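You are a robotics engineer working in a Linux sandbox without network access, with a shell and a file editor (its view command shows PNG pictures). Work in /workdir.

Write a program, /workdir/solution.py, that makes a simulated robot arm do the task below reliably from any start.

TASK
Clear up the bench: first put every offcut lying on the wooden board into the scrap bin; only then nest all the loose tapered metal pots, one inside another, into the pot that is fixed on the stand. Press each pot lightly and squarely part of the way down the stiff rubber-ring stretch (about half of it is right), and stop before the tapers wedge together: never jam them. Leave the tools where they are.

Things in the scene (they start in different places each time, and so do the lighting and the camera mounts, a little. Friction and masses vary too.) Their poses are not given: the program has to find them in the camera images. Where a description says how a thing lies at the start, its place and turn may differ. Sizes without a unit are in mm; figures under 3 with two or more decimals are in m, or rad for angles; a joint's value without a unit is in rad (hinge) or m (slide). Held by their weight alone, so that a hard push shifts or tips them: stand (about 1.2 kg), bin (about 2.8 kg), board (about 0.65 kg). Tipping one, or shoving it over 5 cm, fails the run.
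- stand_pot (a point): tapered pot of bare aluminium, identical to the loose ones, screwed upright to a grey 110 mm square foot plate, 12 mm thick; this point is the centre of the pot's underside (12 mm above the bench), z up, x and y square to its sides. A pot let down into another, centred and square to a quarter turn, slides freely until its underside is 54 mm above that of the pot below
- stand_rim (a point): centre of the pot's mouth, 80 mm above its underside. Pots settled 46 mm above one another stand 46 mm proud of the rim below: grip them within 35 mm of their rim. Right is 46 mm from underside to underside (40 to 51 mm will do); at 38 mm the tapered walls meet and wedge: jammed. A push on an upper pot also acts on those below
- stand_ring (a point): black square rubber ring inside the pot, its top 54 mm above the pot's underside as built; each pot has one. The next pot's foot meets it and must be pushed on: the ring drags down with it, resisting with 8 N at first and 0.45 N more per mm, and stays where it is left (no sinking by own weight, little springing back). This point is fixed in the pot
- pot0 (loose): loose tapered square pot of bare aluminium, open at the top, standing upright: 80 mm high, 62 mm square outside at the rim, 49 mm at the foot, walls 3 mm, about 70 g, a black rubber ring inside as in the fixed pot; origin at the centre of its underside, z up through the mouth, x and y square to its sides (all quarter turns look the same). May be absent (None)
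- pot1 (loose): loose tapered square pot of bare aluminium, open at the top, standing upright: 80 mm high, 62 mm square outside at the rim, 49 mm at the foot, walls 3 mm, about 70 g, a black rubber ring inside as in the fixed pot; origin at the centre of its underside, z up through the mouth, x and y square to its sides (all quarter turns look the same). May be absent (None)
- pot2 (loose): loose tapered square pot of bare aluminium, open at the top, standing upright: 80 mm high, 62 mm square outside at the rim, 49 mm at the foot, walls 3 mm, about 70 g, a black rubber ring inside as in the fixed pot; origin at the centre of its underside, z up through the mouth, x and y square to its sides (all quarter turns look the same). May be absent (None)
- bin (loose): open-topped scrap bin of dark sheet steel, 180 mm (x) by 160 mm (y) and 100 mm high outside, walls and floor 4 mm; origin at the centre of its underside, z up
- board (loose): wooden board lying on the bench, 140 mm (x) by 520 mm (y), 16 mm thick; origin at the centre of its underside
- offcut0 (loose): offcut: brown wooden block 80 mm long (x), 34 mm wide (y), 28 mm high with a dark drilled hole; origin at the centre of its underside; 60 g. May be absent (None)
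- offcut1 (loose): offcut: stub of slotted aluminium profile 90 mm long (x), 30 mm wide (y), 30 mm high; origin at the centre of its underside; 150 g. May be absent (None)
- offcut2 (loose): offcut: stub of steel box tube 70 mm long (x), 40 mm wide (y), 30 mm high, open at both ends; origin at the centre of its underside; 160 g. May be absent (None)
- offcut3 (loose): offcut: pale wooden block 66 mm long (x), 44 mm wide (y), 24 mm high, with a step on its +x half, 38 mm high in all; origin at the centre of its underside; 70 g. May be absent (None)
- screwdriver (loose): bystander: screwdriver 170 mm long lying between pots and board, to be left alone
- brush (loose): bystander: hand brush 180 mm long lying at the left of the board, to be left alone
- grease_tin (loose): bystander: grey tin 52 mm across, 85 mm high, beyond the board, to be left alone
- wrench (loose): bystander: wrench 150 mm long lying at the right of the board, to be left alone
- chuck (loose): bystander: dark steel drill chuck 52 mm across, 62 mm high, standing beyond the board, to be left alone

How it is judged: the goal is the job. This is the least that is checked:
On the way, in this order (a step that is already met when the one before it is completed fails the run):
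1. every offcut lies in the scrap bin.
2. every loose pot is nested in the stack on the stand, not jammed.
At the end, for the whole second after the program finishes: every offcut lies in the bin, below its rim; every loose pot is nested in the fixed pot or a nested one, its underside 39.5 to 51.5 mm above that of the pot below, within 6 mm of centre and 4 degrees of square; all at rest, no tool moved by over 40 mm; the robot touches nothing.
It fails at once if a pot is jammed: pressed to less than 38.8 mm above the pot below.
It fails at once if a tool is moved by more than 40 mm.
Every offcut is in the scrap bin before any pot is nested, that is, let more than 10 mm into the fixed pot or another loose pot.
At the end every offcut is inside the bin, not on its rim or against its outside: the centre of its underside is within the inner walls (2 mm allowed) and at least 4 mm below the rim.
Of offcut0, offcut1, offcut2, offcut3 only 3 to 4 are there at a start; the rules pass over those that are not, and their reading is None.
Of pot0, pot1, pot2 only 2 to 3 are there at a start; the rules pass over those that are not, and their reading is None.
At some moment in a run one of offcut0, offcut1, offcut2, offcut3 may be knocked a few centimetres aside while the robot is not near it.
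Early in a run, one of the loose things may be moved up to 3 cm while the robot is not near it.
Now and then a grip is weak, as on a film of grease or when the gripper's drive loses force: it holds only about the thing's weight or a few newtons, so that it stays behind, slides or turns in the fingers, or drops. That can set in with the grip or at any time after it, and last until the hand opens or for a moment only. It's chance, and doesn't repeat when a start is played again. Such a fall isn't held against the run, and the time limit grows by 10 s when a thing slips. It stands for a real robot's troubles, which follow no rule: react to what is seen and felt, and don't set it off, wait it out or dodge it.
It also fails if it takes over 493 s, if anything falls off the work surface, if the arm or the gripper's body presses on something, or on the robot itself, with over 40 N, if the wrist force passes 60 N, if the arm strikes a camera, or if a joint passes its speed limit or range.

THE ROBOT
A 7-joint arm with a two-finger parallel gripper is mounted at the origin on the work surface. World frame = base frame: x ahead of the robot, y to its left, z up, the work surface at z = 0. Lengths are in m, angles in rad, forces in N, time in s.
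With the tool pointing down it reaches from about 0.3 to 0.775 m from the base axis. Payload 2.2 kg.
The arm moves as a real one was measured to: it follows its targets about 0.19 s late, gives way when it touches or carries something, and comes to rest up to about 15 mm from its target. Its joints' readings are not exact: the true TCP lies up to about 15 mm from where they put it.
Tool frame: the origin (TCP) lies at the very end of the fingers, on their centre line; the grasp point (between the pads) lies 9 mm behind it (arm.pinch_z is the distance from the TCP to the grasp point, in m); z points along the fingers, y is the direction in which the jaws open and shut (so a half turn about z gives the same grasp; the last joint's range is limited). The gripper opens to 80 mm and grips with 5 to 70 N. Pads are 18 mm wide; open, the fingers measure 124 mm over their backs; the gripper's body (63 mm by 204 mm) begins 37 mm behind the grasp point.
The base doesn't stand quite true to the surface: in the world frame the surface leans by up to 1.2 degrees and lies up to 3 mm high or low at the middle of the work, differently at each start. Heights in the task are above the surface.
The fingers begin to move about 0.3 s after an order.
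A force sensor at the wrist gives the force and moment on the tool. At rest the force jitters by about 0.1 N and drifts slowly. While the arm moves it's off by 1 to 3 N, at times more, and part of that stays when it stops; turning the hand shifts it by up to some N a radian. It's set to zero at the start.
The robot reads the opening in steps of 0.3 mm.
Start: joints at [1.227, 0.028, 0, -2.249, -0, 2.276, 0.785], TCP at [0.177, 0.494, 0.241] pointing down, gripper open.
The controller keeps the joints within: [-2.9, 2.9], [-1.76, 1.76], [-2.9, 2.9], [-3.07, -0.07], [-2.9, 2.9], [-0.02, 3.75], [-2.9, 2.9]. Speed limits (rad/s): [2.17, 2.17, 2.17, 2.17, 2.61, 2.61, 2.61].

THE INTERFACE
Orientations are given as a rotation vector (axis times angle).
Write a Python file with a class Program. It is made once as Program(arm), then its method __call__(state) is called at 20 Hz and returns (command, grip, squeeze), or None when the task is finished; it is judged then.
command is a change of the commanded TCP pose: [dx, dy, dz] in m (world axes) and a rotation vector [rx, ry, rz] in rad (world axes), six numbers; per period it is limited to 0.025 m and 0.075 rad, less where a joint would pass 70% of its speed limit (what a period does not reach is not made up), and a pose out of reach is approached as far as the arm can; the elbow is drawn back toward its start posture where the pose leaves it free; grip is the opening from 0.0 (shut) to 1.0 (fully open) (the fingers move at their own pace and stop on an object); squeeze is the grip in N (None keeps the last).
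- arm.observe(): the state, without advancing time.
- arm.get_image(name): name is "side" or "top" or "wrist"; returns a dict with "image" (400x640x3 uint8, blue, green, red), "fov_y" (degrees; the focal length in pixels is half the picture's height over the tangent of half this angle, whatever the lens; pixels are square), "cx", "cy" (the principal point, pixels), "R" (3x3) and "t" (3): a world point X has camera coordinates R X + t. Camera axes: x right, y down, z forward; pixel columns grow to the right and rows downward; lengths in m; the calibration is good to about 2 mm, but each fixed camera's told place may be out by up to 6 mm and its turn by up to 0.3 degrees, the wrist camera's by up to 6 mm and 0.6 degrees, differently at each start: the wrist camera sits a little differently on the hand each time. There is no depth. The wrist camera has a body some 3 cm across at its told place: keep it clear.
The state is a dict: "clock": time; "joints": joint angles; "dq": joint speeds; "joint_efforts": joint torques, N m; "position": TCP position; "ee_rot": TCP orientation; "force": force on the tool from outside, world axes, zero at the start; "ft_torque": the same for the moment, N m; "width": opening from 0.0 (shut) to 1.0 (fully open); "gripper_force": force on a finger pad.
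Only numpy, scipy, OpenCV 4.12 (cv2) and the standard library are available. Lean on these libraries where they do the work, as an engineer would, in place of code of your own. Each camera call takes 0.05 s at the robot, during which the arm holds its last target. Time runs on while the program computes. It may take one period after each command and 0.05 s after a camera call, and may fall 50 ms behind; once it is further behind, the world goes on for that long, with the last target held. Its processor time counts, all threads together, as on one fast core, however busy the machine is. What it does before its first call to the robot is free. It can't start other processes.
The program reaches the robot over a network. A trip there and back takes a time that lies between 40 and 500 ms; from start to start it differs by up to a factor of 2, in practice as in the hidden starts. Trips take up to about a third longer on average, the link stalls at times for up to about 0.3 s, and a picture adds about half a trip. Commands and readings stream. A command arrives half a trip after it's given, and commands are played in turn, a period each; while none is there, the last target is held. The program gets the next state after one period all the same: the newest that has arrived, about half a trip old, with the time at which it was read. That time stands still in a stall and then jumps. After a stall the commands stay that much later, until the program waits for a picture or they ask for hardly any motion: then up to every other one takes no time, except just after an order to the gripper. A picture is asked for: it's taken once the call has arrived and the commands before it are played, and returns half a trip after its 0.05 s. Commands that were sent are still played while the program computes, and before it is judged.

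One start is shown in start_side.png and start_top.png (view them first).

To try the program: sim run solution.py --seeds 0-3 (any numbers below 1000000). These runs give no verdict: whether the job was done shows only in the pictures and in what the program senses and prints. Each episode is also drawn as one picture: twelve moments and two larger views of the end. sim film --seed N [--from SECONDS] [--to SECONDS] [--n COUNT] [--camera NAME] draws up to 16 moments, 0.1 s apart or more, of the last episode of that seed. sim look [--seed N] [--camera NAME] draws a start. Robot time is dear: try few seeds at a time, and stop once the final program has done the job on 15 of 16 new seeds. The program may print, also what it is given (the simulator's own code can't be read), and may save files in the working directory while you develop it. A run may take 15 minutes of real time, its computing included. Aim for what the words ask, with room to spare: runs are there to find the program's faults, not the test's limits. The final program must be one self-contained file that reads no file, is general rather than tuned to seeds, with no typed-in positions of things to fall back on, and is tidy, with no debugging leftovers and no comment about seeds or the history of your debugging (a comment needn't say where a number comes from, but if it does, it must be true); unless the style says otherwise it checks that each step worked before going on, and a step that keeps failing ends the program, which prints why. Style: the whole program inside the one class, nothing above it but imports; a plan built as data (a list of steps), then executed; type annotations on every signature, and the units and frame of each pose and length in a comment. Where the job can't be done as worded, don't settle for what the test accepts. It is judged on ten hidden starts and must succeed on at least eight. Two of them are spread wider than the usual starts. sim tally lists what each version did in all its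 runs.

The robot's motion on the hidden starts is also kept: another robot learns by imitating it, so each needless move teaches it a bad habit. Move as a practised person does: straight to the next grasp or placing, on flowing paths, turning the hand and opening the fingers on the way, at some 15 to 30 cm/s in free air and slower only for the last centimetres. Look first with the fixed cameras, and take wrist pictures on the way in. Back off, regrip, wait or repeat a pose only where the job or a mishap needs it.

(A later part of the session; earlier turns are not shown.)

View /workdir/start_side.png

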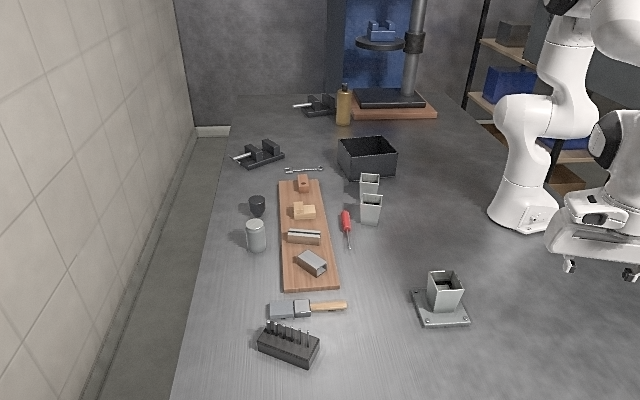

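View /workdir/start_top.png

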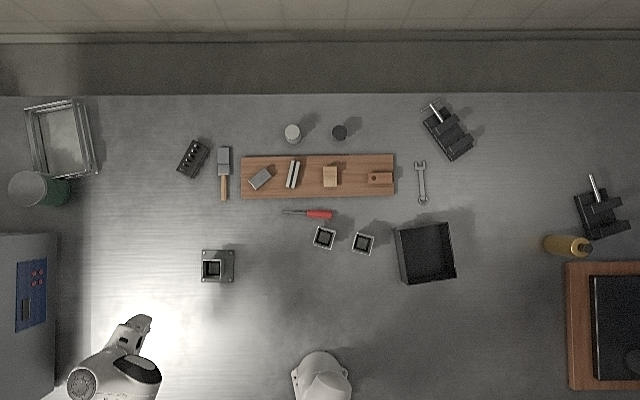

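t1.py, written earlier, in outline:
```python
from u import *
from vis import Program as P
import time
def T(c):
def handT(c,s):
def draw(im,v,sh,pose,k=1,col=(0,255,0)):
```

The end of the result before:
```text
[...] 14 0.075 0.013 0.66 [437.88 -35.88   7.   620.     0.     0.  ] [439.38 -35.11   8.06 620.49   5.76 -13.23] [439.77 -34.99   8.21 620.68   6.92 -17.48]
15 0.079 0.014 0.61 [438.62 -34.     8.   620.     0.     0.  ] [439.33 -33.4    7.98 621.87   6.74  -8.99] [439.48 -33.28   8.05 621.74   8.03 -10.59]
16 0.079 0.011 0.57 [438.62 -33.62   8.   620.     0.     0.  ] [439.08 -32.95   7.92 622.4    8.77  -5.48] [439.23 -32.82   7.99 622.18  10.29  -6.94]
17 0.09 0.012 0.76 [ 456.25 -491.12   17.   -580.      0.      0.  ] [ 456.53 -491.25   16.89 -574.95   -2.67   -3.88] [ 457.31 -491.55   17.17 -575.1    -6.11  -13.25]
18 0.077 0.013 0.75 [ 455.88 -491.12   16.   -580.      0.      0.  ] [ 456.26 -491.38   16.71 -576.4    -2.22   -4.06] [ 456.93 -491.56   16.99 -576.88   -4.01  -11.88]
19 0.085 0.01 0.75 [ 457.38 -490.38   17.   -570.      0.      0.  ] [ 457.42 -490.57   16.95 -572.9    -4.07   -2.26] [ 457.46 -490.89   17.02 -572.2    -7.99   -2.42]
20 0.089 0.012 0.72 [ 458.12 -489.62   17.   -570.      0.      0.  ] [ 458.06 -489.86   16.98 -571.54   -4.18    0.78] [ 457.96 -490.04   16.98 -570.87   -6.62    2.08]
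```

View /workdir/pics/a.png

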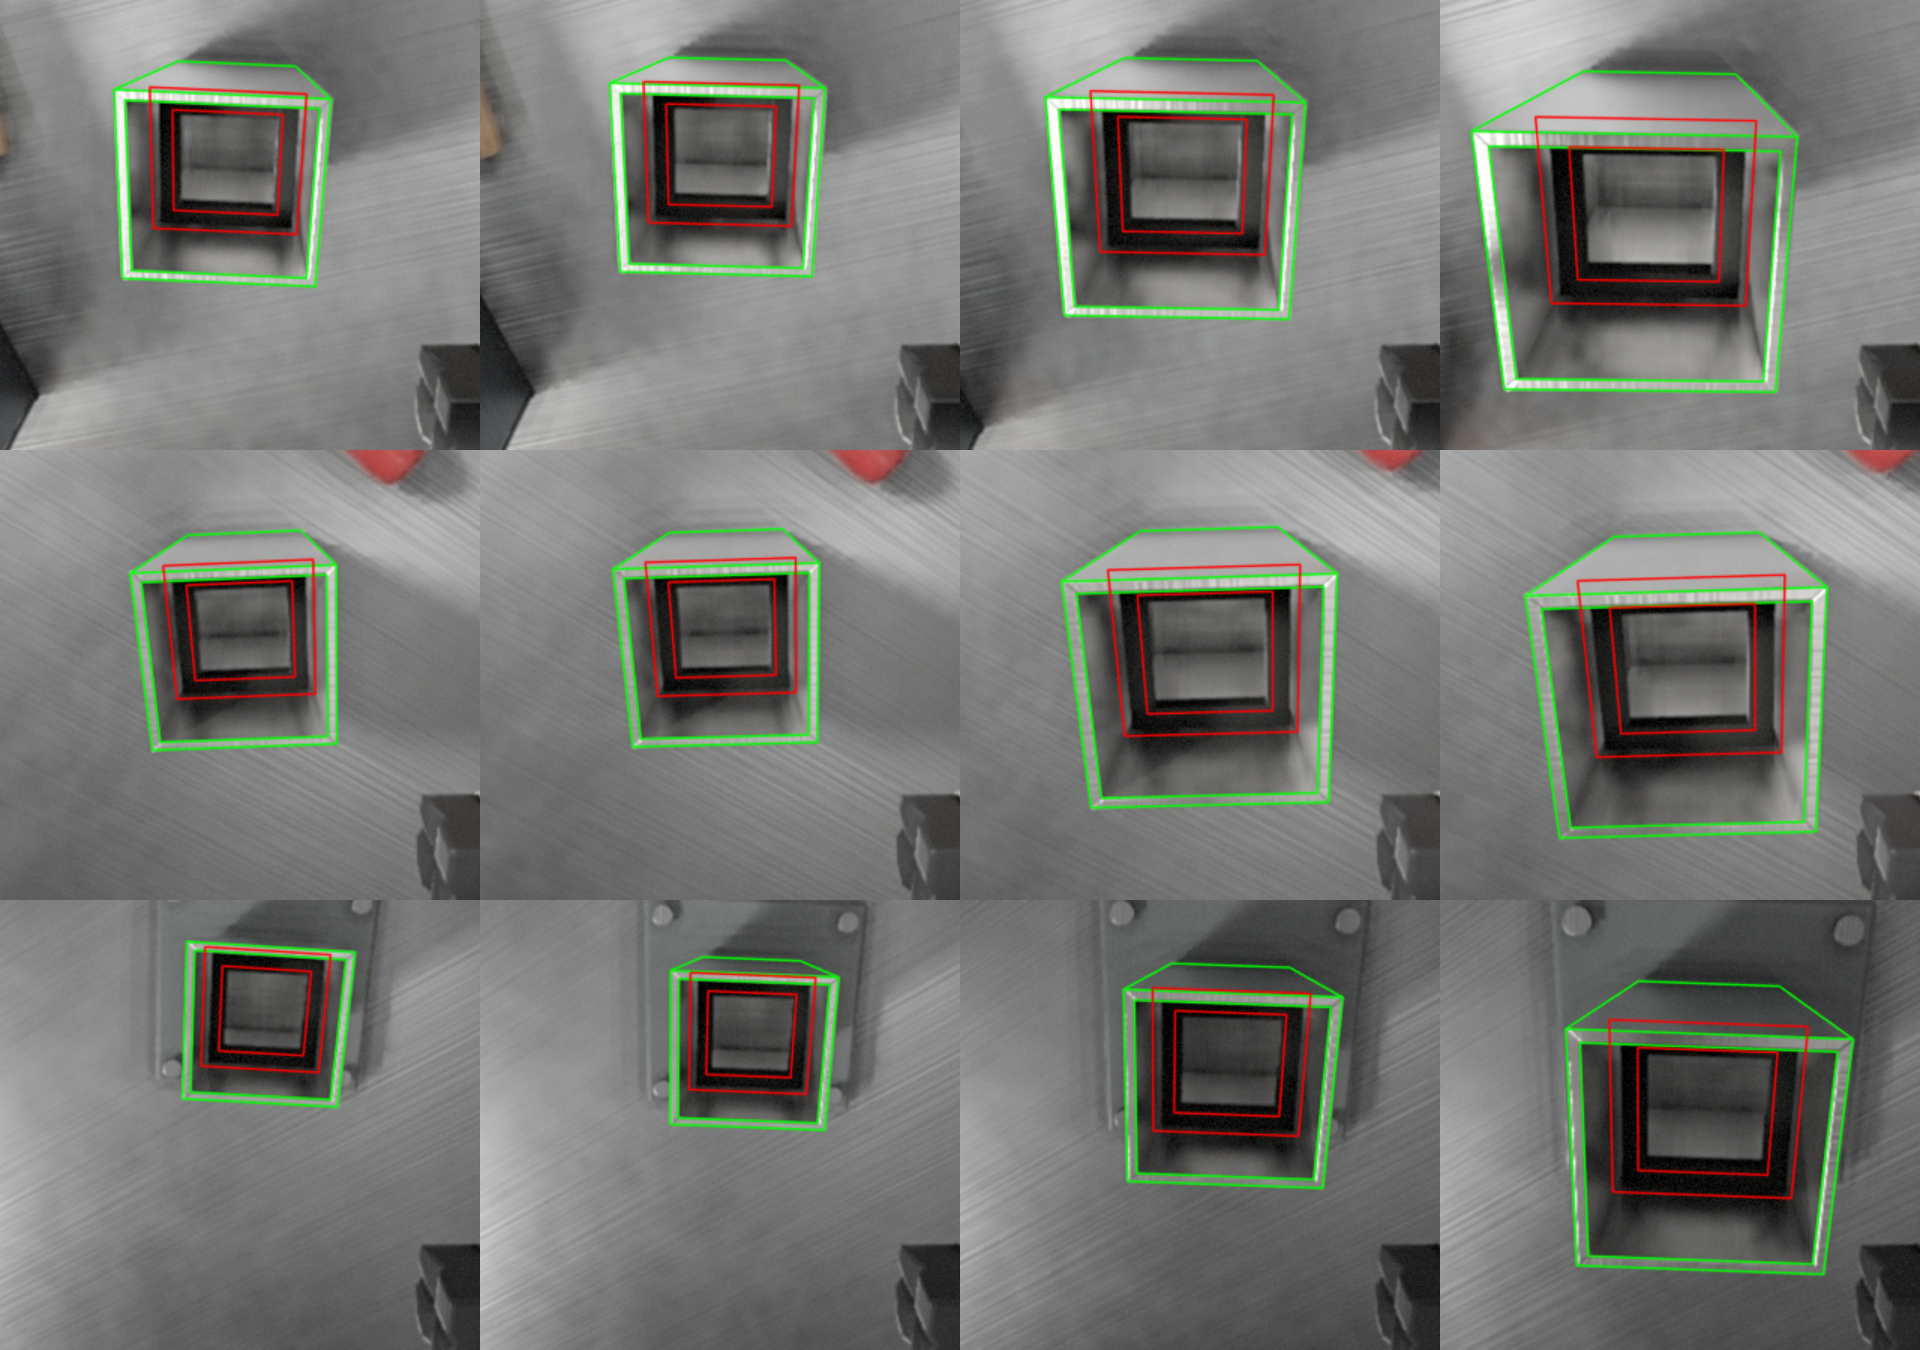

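```bash
cd /workdir; cat >> vis.py <<'E'

    def build_shapes(self) -> None:
        """Wire models of the things in the scene and of the fingertips; lengths in m."""
        loop, outline, walls, shape = self.loop, self.outline, self.walls, self.shape

        def block(x: float, y: float, z: float) -> list[tuple]:
            return outline(loop(x / 2, y / 2, z)) + walls(loop(x / 2, y / 2, z), loop(x / 2, y / 2, 0))

        def disc(radius: float, z: float, count: int, x: float = 0.0) -> np.ndarray:
            angles = np.arange(count) * 2 * np.pi / count
            return np.c_[x + radius * np.cos(angles), radius * np.sin(angles), np.full(count, z)]

        # A pot's origin is the centre of its mouth.
        rim, foot = loop(0.031, 0.031, 0), loop(0.0245, 0.0245, -0.08)
        mouth = outline(rim) + outline(loop(0.028, 0.028, 0), -1)
        ring = outline(loop(0.0235, 0.0235, -0.026), -1) + outline(loop(0.016, 0.016, -0.026), 1)
        size = (0.062, 0.062, 0.08)
        self.pot_far = shape("pot", size, np.pi / 2, outline(loop(0.033, 0.033, 0), 1) + outline(loop(0.027, 0.027, 0), -1) + ring[4:], 0.07)
        self.pot = shape("pot", size, np.pi / 2, mouth + walls(rim, foot), 0.032)
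        self.plate = shape("plate", (0.11, 0.11, 0.012), np.pi / 2, outline(loop(0.055, 0.055, -0.08)), 0.055)
        self.board = shape("board", (0.14, 0.52, 0.016), np.pi, outline(loop(0.07, 0.26, 0.016)), 0.07)
        self.bin = shape("bin", (0.18, 0.16, 0.1), np.pi,
                         outline(loop(0.09, 0.08, 0.1)) + walls(loop(0.09, 0.08, 0.1), loop(0.09, 0.08, 0)), 0.06)
        self.tin = shape("tin", (0.052, 0.052, 0.085), 0.0, outline(disc(0.026, 0.085, 10)))
        low, high = loop(0.0165, 0.022, 0.024, -0.0165), loop(0.0165, 0.022, 0.038, 0.0165)
        self.offcuts = [
            shape("brown block", (0.08, 0.034, 0.028), 2 * np.pi,
                  block(0.08, 0.034, 0.028) + outline(disc(0.008, 0.028, 6, 0.02), -1)),
            shape("profile", (0.09, 0.03, 0.03), np.pi,
                  block(0.09, 0.03, 0.03) + outline(loop(0.045, 0.004, 0.03), -1)[1::2]),
            shape("tube", (0.07, 0.04, 0.03), np.pi, block(0.07, 0.04, 0.03)),
            shape("stepped block", (0.066, 0.044, 0.038), 2 * np.pi, outline(high) + outline(low)[1:]
                  + walls(np.r_[high[:2], low[2:]], loop(0.033, 0.022, 0)))]
        # Open fingertips in the hand frame: the front edge of the tip, the seam between the black pad and the
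        # white finger (front and top), the finger's back, and the pad's face.
        marks = [((8.7, 40.5, 0.5), (8.7, 48.5, 0.5), 1), ((8.7, 49.2, 0.5), (8.5, 49.3, 14.0), 1),
                 ((8.2, 48.7, 14.2), (1.0, 47.7, 15.8), 1), ((8.8, 54.3, 0.5), (9.0, 54.4, 14.0), -1),
                 ((-2.0, 40.0, -0.5), (-8.0, 40.0, -2.0), 0), ((9.0, 49.5, 0.0), (9.0, 53.5, 0.0), -1)]
        up = np.array([0.0, 0.0, 1.0])
        self.fingers = shape("fingers", (0.018, 0.08, 0.018), 0.0, [
            (np.array(a) * [1, side, 1] / 1000, np.array(b) * [1, side, 1] / 1000, sign * side * flip, up, up)
            for (a, b, sign), flip in zip(marks, (-1, 1, 1, 1, 1, 1)) for side in (1, -1)])
E
cat > t2.py <<'E'
from t1 import *
p.build_shapes()
ims=[];Q=[]
def fit(c,M):
    v=P.View(c,M);st=(.001,.001,.002)
    ps,sc=p.climb(lambda q,b:p.match([v],p.fingers,q,b),p.lattice(np.zeros(6),(.008,.008,.008),st),st,(2,1.3,.7))
    q=p.polish(v,p.fingers,ps[0],(.003,.003,.003,.005,.005,1e-4))
    print(sc[0].round(2),ps[0][:3]*1e3,q*1e3);Q.append(q)
    im=c['image'].copy();draw(im,v,p.fingers,q);ims.append(im[280:])
for i in [0,1]+list(range(16,40)):
    d=load(f'data/s{i}.pkl');c=d['wrist'];fit(c,handT(c,d['state']))
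Q=np.array(Q)*1e3;print(Q.mean(0),Q.min(0),Q.max(0))
for i in range(0,21,3): fit(W[i],handT(W[0],W[0]['st']))
cv2.imwrite('pics/a.png',np.vstack([np.hstack(ims[i:i+3]) for i in range(0,33,3)]))
E
export OMP_NUM_THREADS=1 OPENBLAS_NUM_THREADS=1; python3 t2.py
```

View /workdir/pics/a.png

```text
0.33 [-2.   2.5  7. ] [-2.31  2.79  6.69  3.45  2.31  0.  ]
0.36 [-6.  3.  0.] [-6.09  2.74  0.15  2.48  0.94 -0.  ]
0.36 [-2.25 -4.25  7.5 ] [-2.24 -4.41  7.48  1.27  1.35 -0.  ]
0.36 [0.25 3.5  3.  ] [0.12 3.7  3.14 1.45 1.2  0.  ]
0.33 [-2.5   4.25  9.  ] [-2.19  3.95  9.44 -2.07 -2.64 -0.  ]
0.35 [-0.75  8.    5.5 ] [-0.7   8.02  5.62 -2.24 -2.81 -0.  ]
0.37 [1.25 4.75 7.  ] [1.41 4.51 7.27 0.36 0.32 0.  ]
0.35 [-8.75  7.25 -8.5 ] [-8.92  7.17 -8.76 10.43  2.32 -0.  ]
0.43 [-6.5 -2.5 -4. ] [-6.49 -2.57 -4.13  5.91  1.58 -0.  ]
0.37 [-6.75  0.75  0.5 ] [-6.84  0.55  0.68 -3.74 -2.88 -0.  ]
0.38 [-1.5  5.5 -7.5] [-1.45  5.85 -7.48  4.36  2.14 -0.  ]
0.36 [-7.25  2.25 -0.5 ] [-6.94  2.35 -0.02 -0.59 -1.06  0.  ]
0.34 [-7.25 -0.5   1.  ] [-7.48 -0.6   0.97  2.05  0.99 -0.  ]
0.35 [-5.5 -2.5 -6.5] [-6.15 -2.62 -7.37 -1.44 -0.81 -0.  ]
0.37 [-3.75  4.   -8.  ] [-3.76  4.04 -7.75 -1.61 -1.51 -0.  ]
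0.34 [-2.5  4.   8. ] [-2.53  4.24  7.79  3.21  2.83  0.  ]
0.4 [-8.   -1.75 -4.5 ] [-7.29 -1.91 -3.56  6.16  3.15 -0.  ]
0.37 [-8.75  4.   -8.5 ] [-8.98  3.81 -9.06 -0.27 -0.4   0.  ]
0.34 [1.75 5.75 8.  ] [ 1.7   5.56  7.88 -2.75 -2.07  0.  ]
0.34 [ 1.75  2.   -2.5 ] [ 1.64  2.09 -2.28  2.68  1.2  -0.  ]
0.38 [-3.    7.75  5.5 ] [-2.95  7.58  5.64 -2.42 -2.04  0.  ]
0.32 [-3.5  -7.25  1.5 ] [-3.42 -7.13  1.54  2.2   1.72  0.  ]
0.37 [-4.75  8.75 -5.5 ] [-5.22  9.1  -5.7   0.51  1.11  0.  ]
0.39 [-6.25  4.   -5.  ] [-6.33  4.21 -5.24  5.58  0.85 -0.  ]
0.32 [-6.5 -3.   0.5] [-6.18 -2.68  1.03 -1.69 -0.99 -0.  ]
0.41 [-3.5  -2.25 -5.5 ] [-3.44 -1.95 -5.13  1.12  0.8  -0.  ]
[-3.96  2.25 -0.05  1.32  0.29 -0.  ] [-8.98 -7.13 -9.06 -3.74 -2.88 -0.  ] [ 1.7   9.1   9.44 10.43  3.15  0.  ]
0.33 [-2.   2.5  7. ] [-2.32  2.77  6.66  3.2   2.22  0.  ]
Traceback (most recent call last):
  File "/workdir/t2.py", line 13, in <module>
    for i in range(0,21,3): fit(W[i],handT(W[0],W[0]['st']))
                            ~~~^^^^^^^^^^^^^^^^^^^^^^^^^^^^^
  File "/workdir/t2.py", line 8, in fit
    print(sc[0].round(2),ps[0][:3]*1e3,q*1e3);Q.append(q)
                                              ^^^^^^^^
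AttributeError: 'numpy.ndarray' object has no attribute 'append'
```

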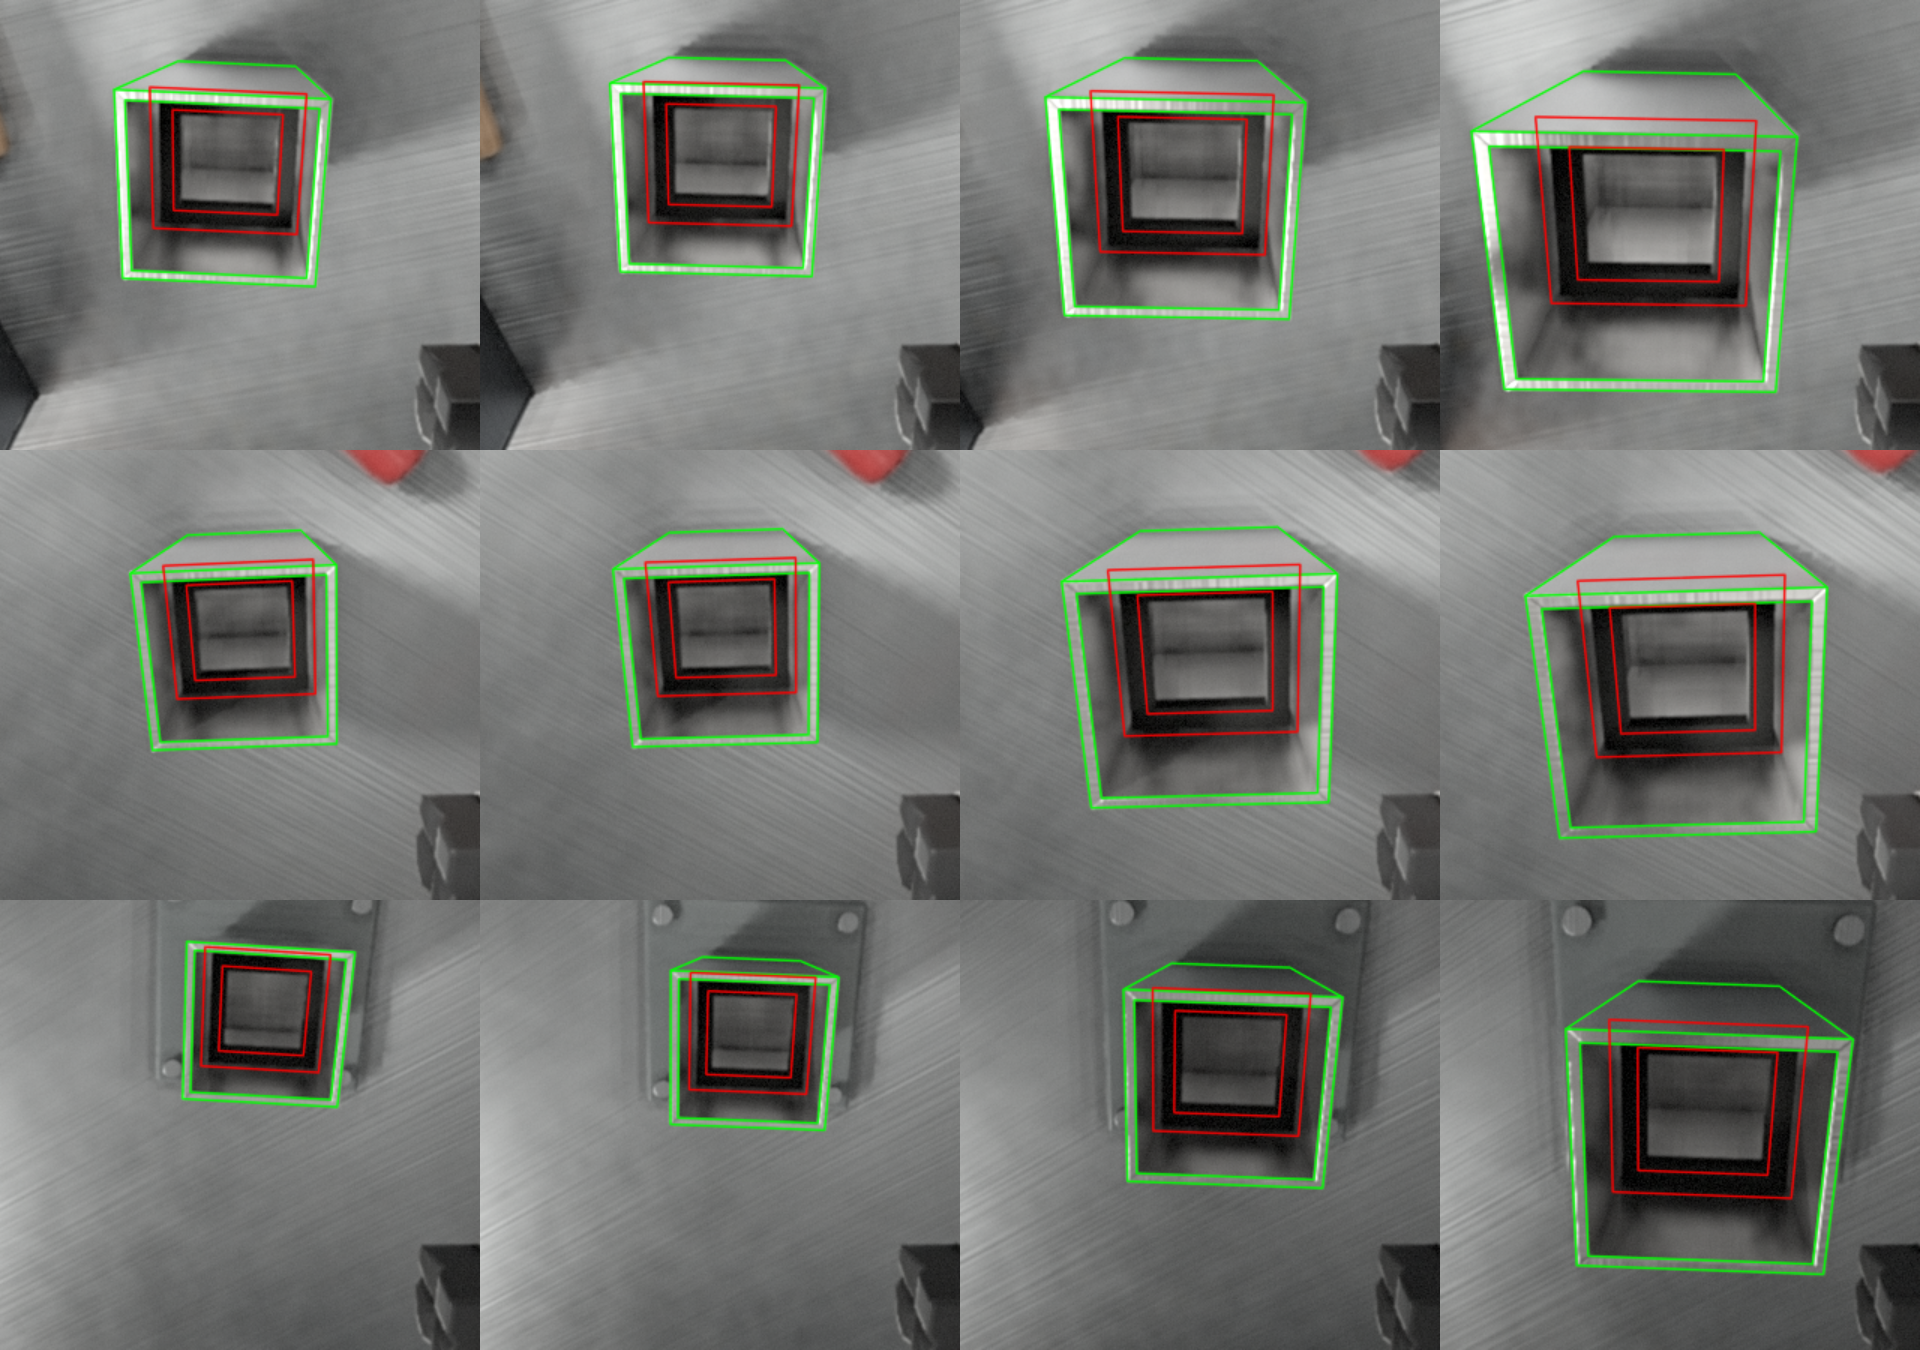

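```bash
cd /workdir; python3 - <<'E'
s=open('vis.py').read()
a=s.index("        marks = [");
s=s[:a]+'''        marks = [((8.7, 40.5, 0.5), (8.7, 48.5, 0.5), -1), ((8.7, 49.2, 0.5), (8.5, 49.3, 14.0), -1),
                 ((8.2, 48.7, 14.2), (1.0, 47.7, 15.8), -1), ((8.8, 54.3, 0.5), (9.0, 54.4, 14.0), 1),
                 ((-2.0, 40.0, -1.5), (-8.0, 40.0, -1.5), 0), ((9.0, 49.5, 0.0), (9.0, 53.5, 0.0), 1)]
        up = np.array([0.0, 0.0, 1.0])
        self.fingers = shape("fingers", (0.018, 0.08, 0.018), 0.0, [
            (np.array(a) * [1, side, 1] / 1000, np.array(b) * [1, side, 1] / 1000, sign * side, up, up)
            for a, b, sign in marks for side in (1, -1)])
'''
open('vis.py','w').write(s)
E
sed -i 's/^Q=np.array(Q)\*1e3;print(Q.mean(0),Q.min(0),Q.max(0))/A=np.array(Q)*1e3;print(A.mean(0),A.min(0),A.max(0))/' t2.py
cat >> t2.py <<'E'
for i in (2,4,8):
    im=W[i]['image'].astype(float); w=(im[...,2]-im[...,0])/(im[...,2]+im[...,0]+40); w=cv2.GaussianBlur(w,(0,0),1)
    g=np.gradient(w,axis=0); xs=np.arange(120,620,10); ys=np.array([g[:,x].argmax() for x in xs]); ok=ys>3
    ys=np.array([y+(g[y-1,x]-g[y+1,x])/2/(g[y-1,x]-2*g[y,x]+g[y+1,x]) for x,y in zip(xs[ok],ys[ok])]);xs=xs[ok]
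    from scipy.stats import theilslopes
    a,b=theilslopes(ys,xs,method='joint')[:2];print((ys-a*xs-b).round(1))
E
export OMP_NUM_THREADS=1 OPENBLAS_NUM_THREADS=1; python3 t2.py
```

View /workdir/pics/a.png

```text
0.67 [-2.5 -2.5  6. ] [-2.49 -2.36  5.77  5.55  4.23  0.  ]
0.69 [-2.    3.75  4.5 ] [-1.83  3.69  4.72  4.78  0.73  0.  ]
0.69 [-2.25  0.75  7.  ] [-2.29  0.74  6.97 -2.14 -2.77  0.  ]
0.66 [4.25 0.75 7.5 ] [ 4.23  0.76  7.38 -5.39 -2.7   0.  ]
0.7 [-2.5  -1.25  8.  ] [-2.51 -1.24  8.01 -4.2  -2.51  0.  ]
0.68 [-1.    2.75  4.  ] [-1.01  2.69  4.   -6.11 -3.48  0.  ]
0.73 [ 1.   -0.75  6.  ] [ 1.08 -0.68  6.03  1.78  2.85  0.  ]
0.72 [ 2.5  -0.25  5.  ] [ 2.45 -0.29  5.07 -0.89 -3.45  0.  ]
0.66 [-2.25 -1.    1.5 ] [-2.1  -0.93  1.76  2.4   0.1   0.  ]
0.7 [-0.25 -0.75  8.5 ] [-0.23 -0.72  8.73 -2.26 -4.6   0.  ]
0.72 [4.75 4.   1.5 ] [4.79 4.12 1.63 4.9  1.03 0.  ]
0.69 [-2.5   3.25  4.5 ] [-2.21  3.21  4.49  6.09  4.22  0.  ]
0.75 [-3.75  0.75  5.5 ] [-3.59  0.68  5.65 -2.4  -1.28  0.  ]
0.69 [ 0.5 -3.5  1.5] [ 0.48 -3.55  1.6   0.56 -2.32  0.  ]
0.71 [2.75 2.5  1.5 ] [ 2.66  2.46  1.34 -0.72 -2.05  0.  ]
0.63 [-2.5 -1.   7. ] [-2.69 -0.85  6.84  8.41  1.94  0.  ]
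0.73 [-3.25 -0.75  1.5 ] [-3.29 -0.64  1.57  3.75  0.61  0.  ]
0.61 [ 3.75 -4.25  4.  ] [ 3.68 -4.39  4.02 -7.61 -6.05  0.  ]
0.67 [1.5  0.25 6.5 ] [ 1.42  0.29  6.37 -6.16 -2.27  0.  ]
0.66 [ 5.75 -0.5   2.5 ] [ 5.88 -0.57  2.73 -4.92 -4.17  0.  ]
0.66 [-3.   2.5  5. ] [-3.08  2.34  4.72  0.13 -2.28  0.  ]
0.69 [-3.5  -1.75  0.  ] [-3.44 -1.74  0.    3.16  7.88  0.  ]
0.72 [ 0.5  -2.75  1.  ] [ 0.62 -2.69  0.97  1.21  3.44  0.  ]
0.7 [-1.75  1.25  0.  ] [-1.72  1.31 -0.12 -2.36 -2.6   0.  ]
0.69 [-2.  -1.5  5.5] [-2.05 -1.45  5.52 -2.33 -1.24  0.  ]
0.75 [ 2.75 -3.    3.5 ] [ 2.82 -2.95  3.62  2.71  0.31  0.  ]
[-0.17 -0.11  4.21 -0.08 -0.63  0.  ] [-3.59 -4.39 -0.12 -7.61 -6.05  0.  ] [5.88 4.12 8.73 8.41 7.88 0.  ]
0.67 [-2.5 -2.5  6. ] [-2.5  -2.37  5.76  5.39  4.57  0.  ]
0.55 [-2.5 -2.5  5.5] [-2.8  -2.39  5.51  9.23  1.23 -0.  ]
0.62 [-2.5 -2.5  5.5] [-2.76 -2.37  5.5   9.11  0.47 -0.  ]
0.59 [-2.75 -2.5   5.5 ] [-2.56 -2.47  5.66  5.22  2.4   0.  ]
0.62 [-2.75 -2.5   5.5 ] [-2.6  -2.41  5.62  7.06  0.78 -0.  ]
0.71 [-2.75 -2.5   5.5 ] [-2.62 -2.43  5.57  6.19  2.75  0.  ]
0.53 [-2.5 -2.5  6. ] [-2.69 -2.37  5.64  8.46  3.19  0.  ]
[109.5 109.3 108.9   8.9   0.1  -0.    0.2   0.2  -0.1  -0.1   0.1   0.1   0.1  -0.4  -0.1  -0.1  -0.3  -0.2  -0.2  -0.3  -0.1  -0.2  -0.2  -0.1  -0.3  -0.4  -0.3  -0.3  -0.   -0.1  -0.2   0.4   0.
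   0.2   0.3  -0.    0.3   0.5   0.    0.    0.4   0.    0.2  -0.1   0.1   0.3  -0.1   0.2   0.2]
[ 32.8  32.8 115.6 332.3 317.6 308.8   0.2   0.   -0.1 311.   -0.3  -0.1  -0.4 303.4 300.5  -0.6  -0.2  -0.5  -0.2  -0.6  -0.5  -1.   -0.3  -0.6  -0.1  -0.8  -0.6  -0.2  -0.4  -0.3  -0.   -0.4  -0.5
  -0.1  -0.7   0.2  -0.4   0.9   0.8   0.9   0.8   1.1   0.9   1.1   1.3   1.2   1.2   1.1   1.1   0.8]
[374.1 352.8 140.6 134.  102.6  50.3  38.9  37.3  38.7  34.   27.6  -3.4  -4.   -3.5  -3.4  -3.2  -3.4  -3.4 287.1 279.9 271.8 265.4 258.   -0.8  -1.3  -1.7  -1.7  -0.9  -1.3  -1.2  -1.1  -0.3  -0.2
  -1.1  -0.2  -0.3  -0.6  -0.2  -0.2   0.2  -0.5   1.    0.8  -0.9 137.6 117.2 123.9  31.   74.2  64.8]
```

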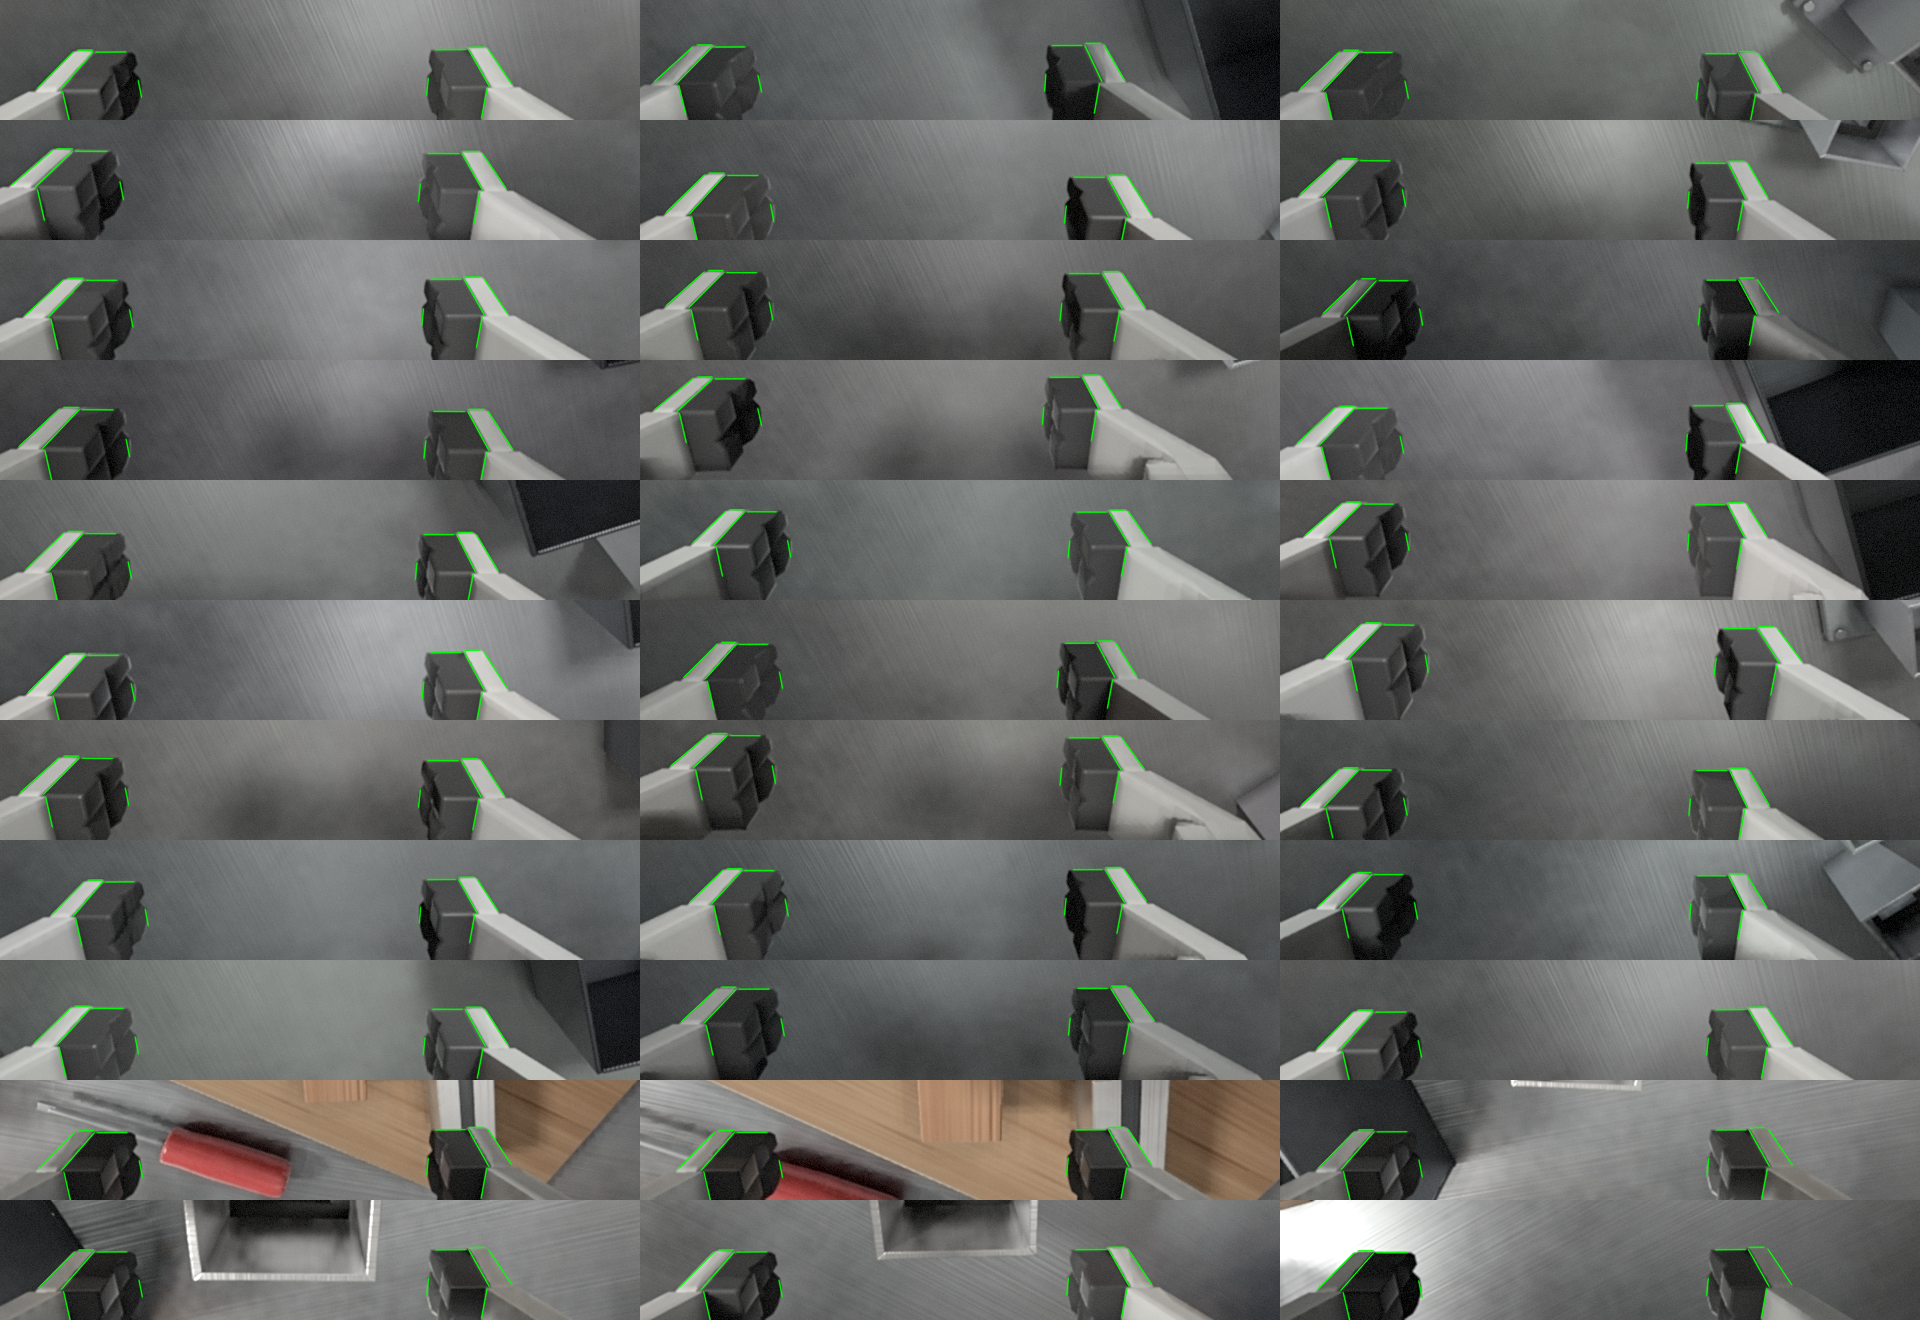

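```bash
cd /workdir; python3 - <<'E'
s=open('vis.py').read()
a=s.index("        marks = [");b=s.index("        up = np.array([0.0, 0.0, 1.0])\n        self.fingers")
s=s[:a]+'''        marks = [((8.7, 40.5, 4.7), (8.7, 48.5, 4.7), -1), ((8.7, 49.2, 4.7), (8.5, 49.3, 18.2), -1),
                 ((8.2, 48.7, 18.4), (1.0, 47.7, 20.0), -1), ((8.8, 54.3, 4.7), (9.0, 54.4, 18.2), 1),
                 ((-2.0, 40.0, 2.7), (-8.0, 40.0, 2.7), 0), ((9.0, 49.5, 4.2), (9.0, 53.5, 4.2), 1)]
'''+s[b:]
s+='''
    # ------------------------------------------------------------------ finding things with the fixed cameras

    def spread(self, places: np.ndarray, z: float, turn: float, step: float) -> np.ndarray:
        """Poses (n, 6) at every one of the places (m, world x and y) and height z, yawed in steps (rad)."""
        yaws = np.arange(0, max(turn, step) - 1e-6, step)
        poses = np.zeros((len(places), len(yaws), 6))
        poses[..., :2], poses[..., 2], poses[..., 3] = places[:, None], z, yaws
        return poses.reshape(-1, 6)

    def bench(self, step: float) -> np.ndarray:
        """Places (n, 2), m, world, a step apart, over the part of the bench that the arm can serve."""
        places = self.lattice(np.zeros(6), (0.85, 0.85), (step, step))[:, :2]
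        radius = np.linalg.norm(places, axis=1)
        return places[(radius > 0.27) & (radius < 0.85) & (places[:, 0] > 0.15)]

    def peaks(self, rate: Callable, poses: np.ndarray, step: tuple[float, ...], blurs: tuple[float, ...],
              count: int, apart: float) -> list[tuple[float, np.ndarray]]:
        """The best (rating, pose) pairs, refined, that lie at least `apart` (m) from one another."""
        scores, found = rate(poses, blurs[0]), []
        while len(found) < count and len(poses):
            near = np.linalg.norm(poses[:, :2] - poses[scores.argmax(), :2], axis=1) < apart
            best, rating = self.climb(rate, poses[near][np.argsort(-scores[near])[:8]], step, blurs, 8)
            found.append((float(rating[0]), best[0]))
            poses, scores = poses[~near], scores[~near]
        return sorted(found, key=lambda pair: -pair[0])

    def find_board(self, top: Program.View) -> tuple[float, np.ndarray]:
        places = self.bench(0.005)
        warmth = top.sample(top.tone, top.project(np.c_[places, np.full(len(places), 0.016)])[None, :32000])
        return warmth
'''
open('vis.py','w').write(s)
E
cat > t3.py <<'E'
from t1 import *
for i in range(40):
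    d=load(f'data/s{i}.pkl');v=P.View(d['top'],T(d['top']))
    w=v.tone[100:300,200:450,1]; print(i,np.percentile(w,[5,50,75,90,95,99]))
E
python3 t3.py
```

```text
0 [0.01 0.02 0.02 0.32 0.38 0.44]
1 [-0.01  0.03  0.03  0.32  0.38  0.45]
2 [0.04 0.06 0.07 0.36 0.42 0.47]
3 [0.02 0.05 0.05 0.3  0.37 0.42]
4 [0.01 0.02 0.03 0.29 0.35 0.4 ]
5 [0.01 0.03 0.03 0.3  0.36 0.4 ]
6 [0.06 0.07 0.07 0.31 0.36 0.4 ]
7 [0.   0.04 0.04 0.32 0.38 0.44]
8 [0.02 0.02 0.03 0.33 0.41 0.45]
9 [0.03 0.04 0.04 0.34 0.39 0.44]
10 [0.   0.01 0.02 0.29 0.35 0.39]
11 [0.04 0.05 0.06 0.36 0.42 0.5 ]
12 [0.01 0.03 0.03 0.34 0.38 0.42]
13 [0.02 0.04 0.04 0.28 0.35 0.38]
14 [0.03 0.04 0.04 0.34 0.41 0.48]
15 [0.01 0.02 0.03 0.26 0.32 0.35]
16 [0.01 0.02 0.03 0.33 0.37 0.43]
17 [0.02 0.03 0.04 0.28 0.35 0.39]
18 [0.   0.01 0.01 0.3  0.36 0.4 ]
19 [0.01 0.04 0.04 0.27 0.35 0.41]
20 [0.01 0.02 0.02 0.3  0.35 0.4 ]
21 [0.05 0.07 0.07 0.31 0.38 0.42]
22 [-0.01  0.01  0.01  0.33  0.4   0.45]
23 [0.02 0.03 0.04 0.33 0.38 0.44]
24 [0.   0.04 0.04 0.27 0.34 0.4 ]
25 [0.01 0.03 0.03 0.25 0.32 0.36]
26 [0.02 0.03 0.04 0.31 0.39 0.43]
27 [0.   0.01 0.01 0.31 0.39 0.45]
28 [0.01 0.03 0.03 0.29 0.36 0.4 ]
29 [0.02 0.03 0.04 0.33 0.39 0.46]
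30 [0.03 0.04 0.05 0.31 0.36 0.42]
31 [0.02 0.05 0.06 0.3  0.36 0.42]
32 [0.03 0.08 0.08 0.35 0.39 0.45]
33 [0.03 0.05 0.05 0.34 0.39 0.46]
34 [0.03 0.04 0.04 0.26 0.31 0.35]
35 [0.   0.02 0.02 0.25 0.31 0.35]
36 [0.   0.01 0.01 0.28 0.35 0.4 ]
37 [0.01 0.03 0.03 0.31 0.36 0.43]
38 [0.03 0.05 0.06 0.3  0.36 0.41]
39 [0.01 0.01 0.02 0.32 0.36 0.43]
```

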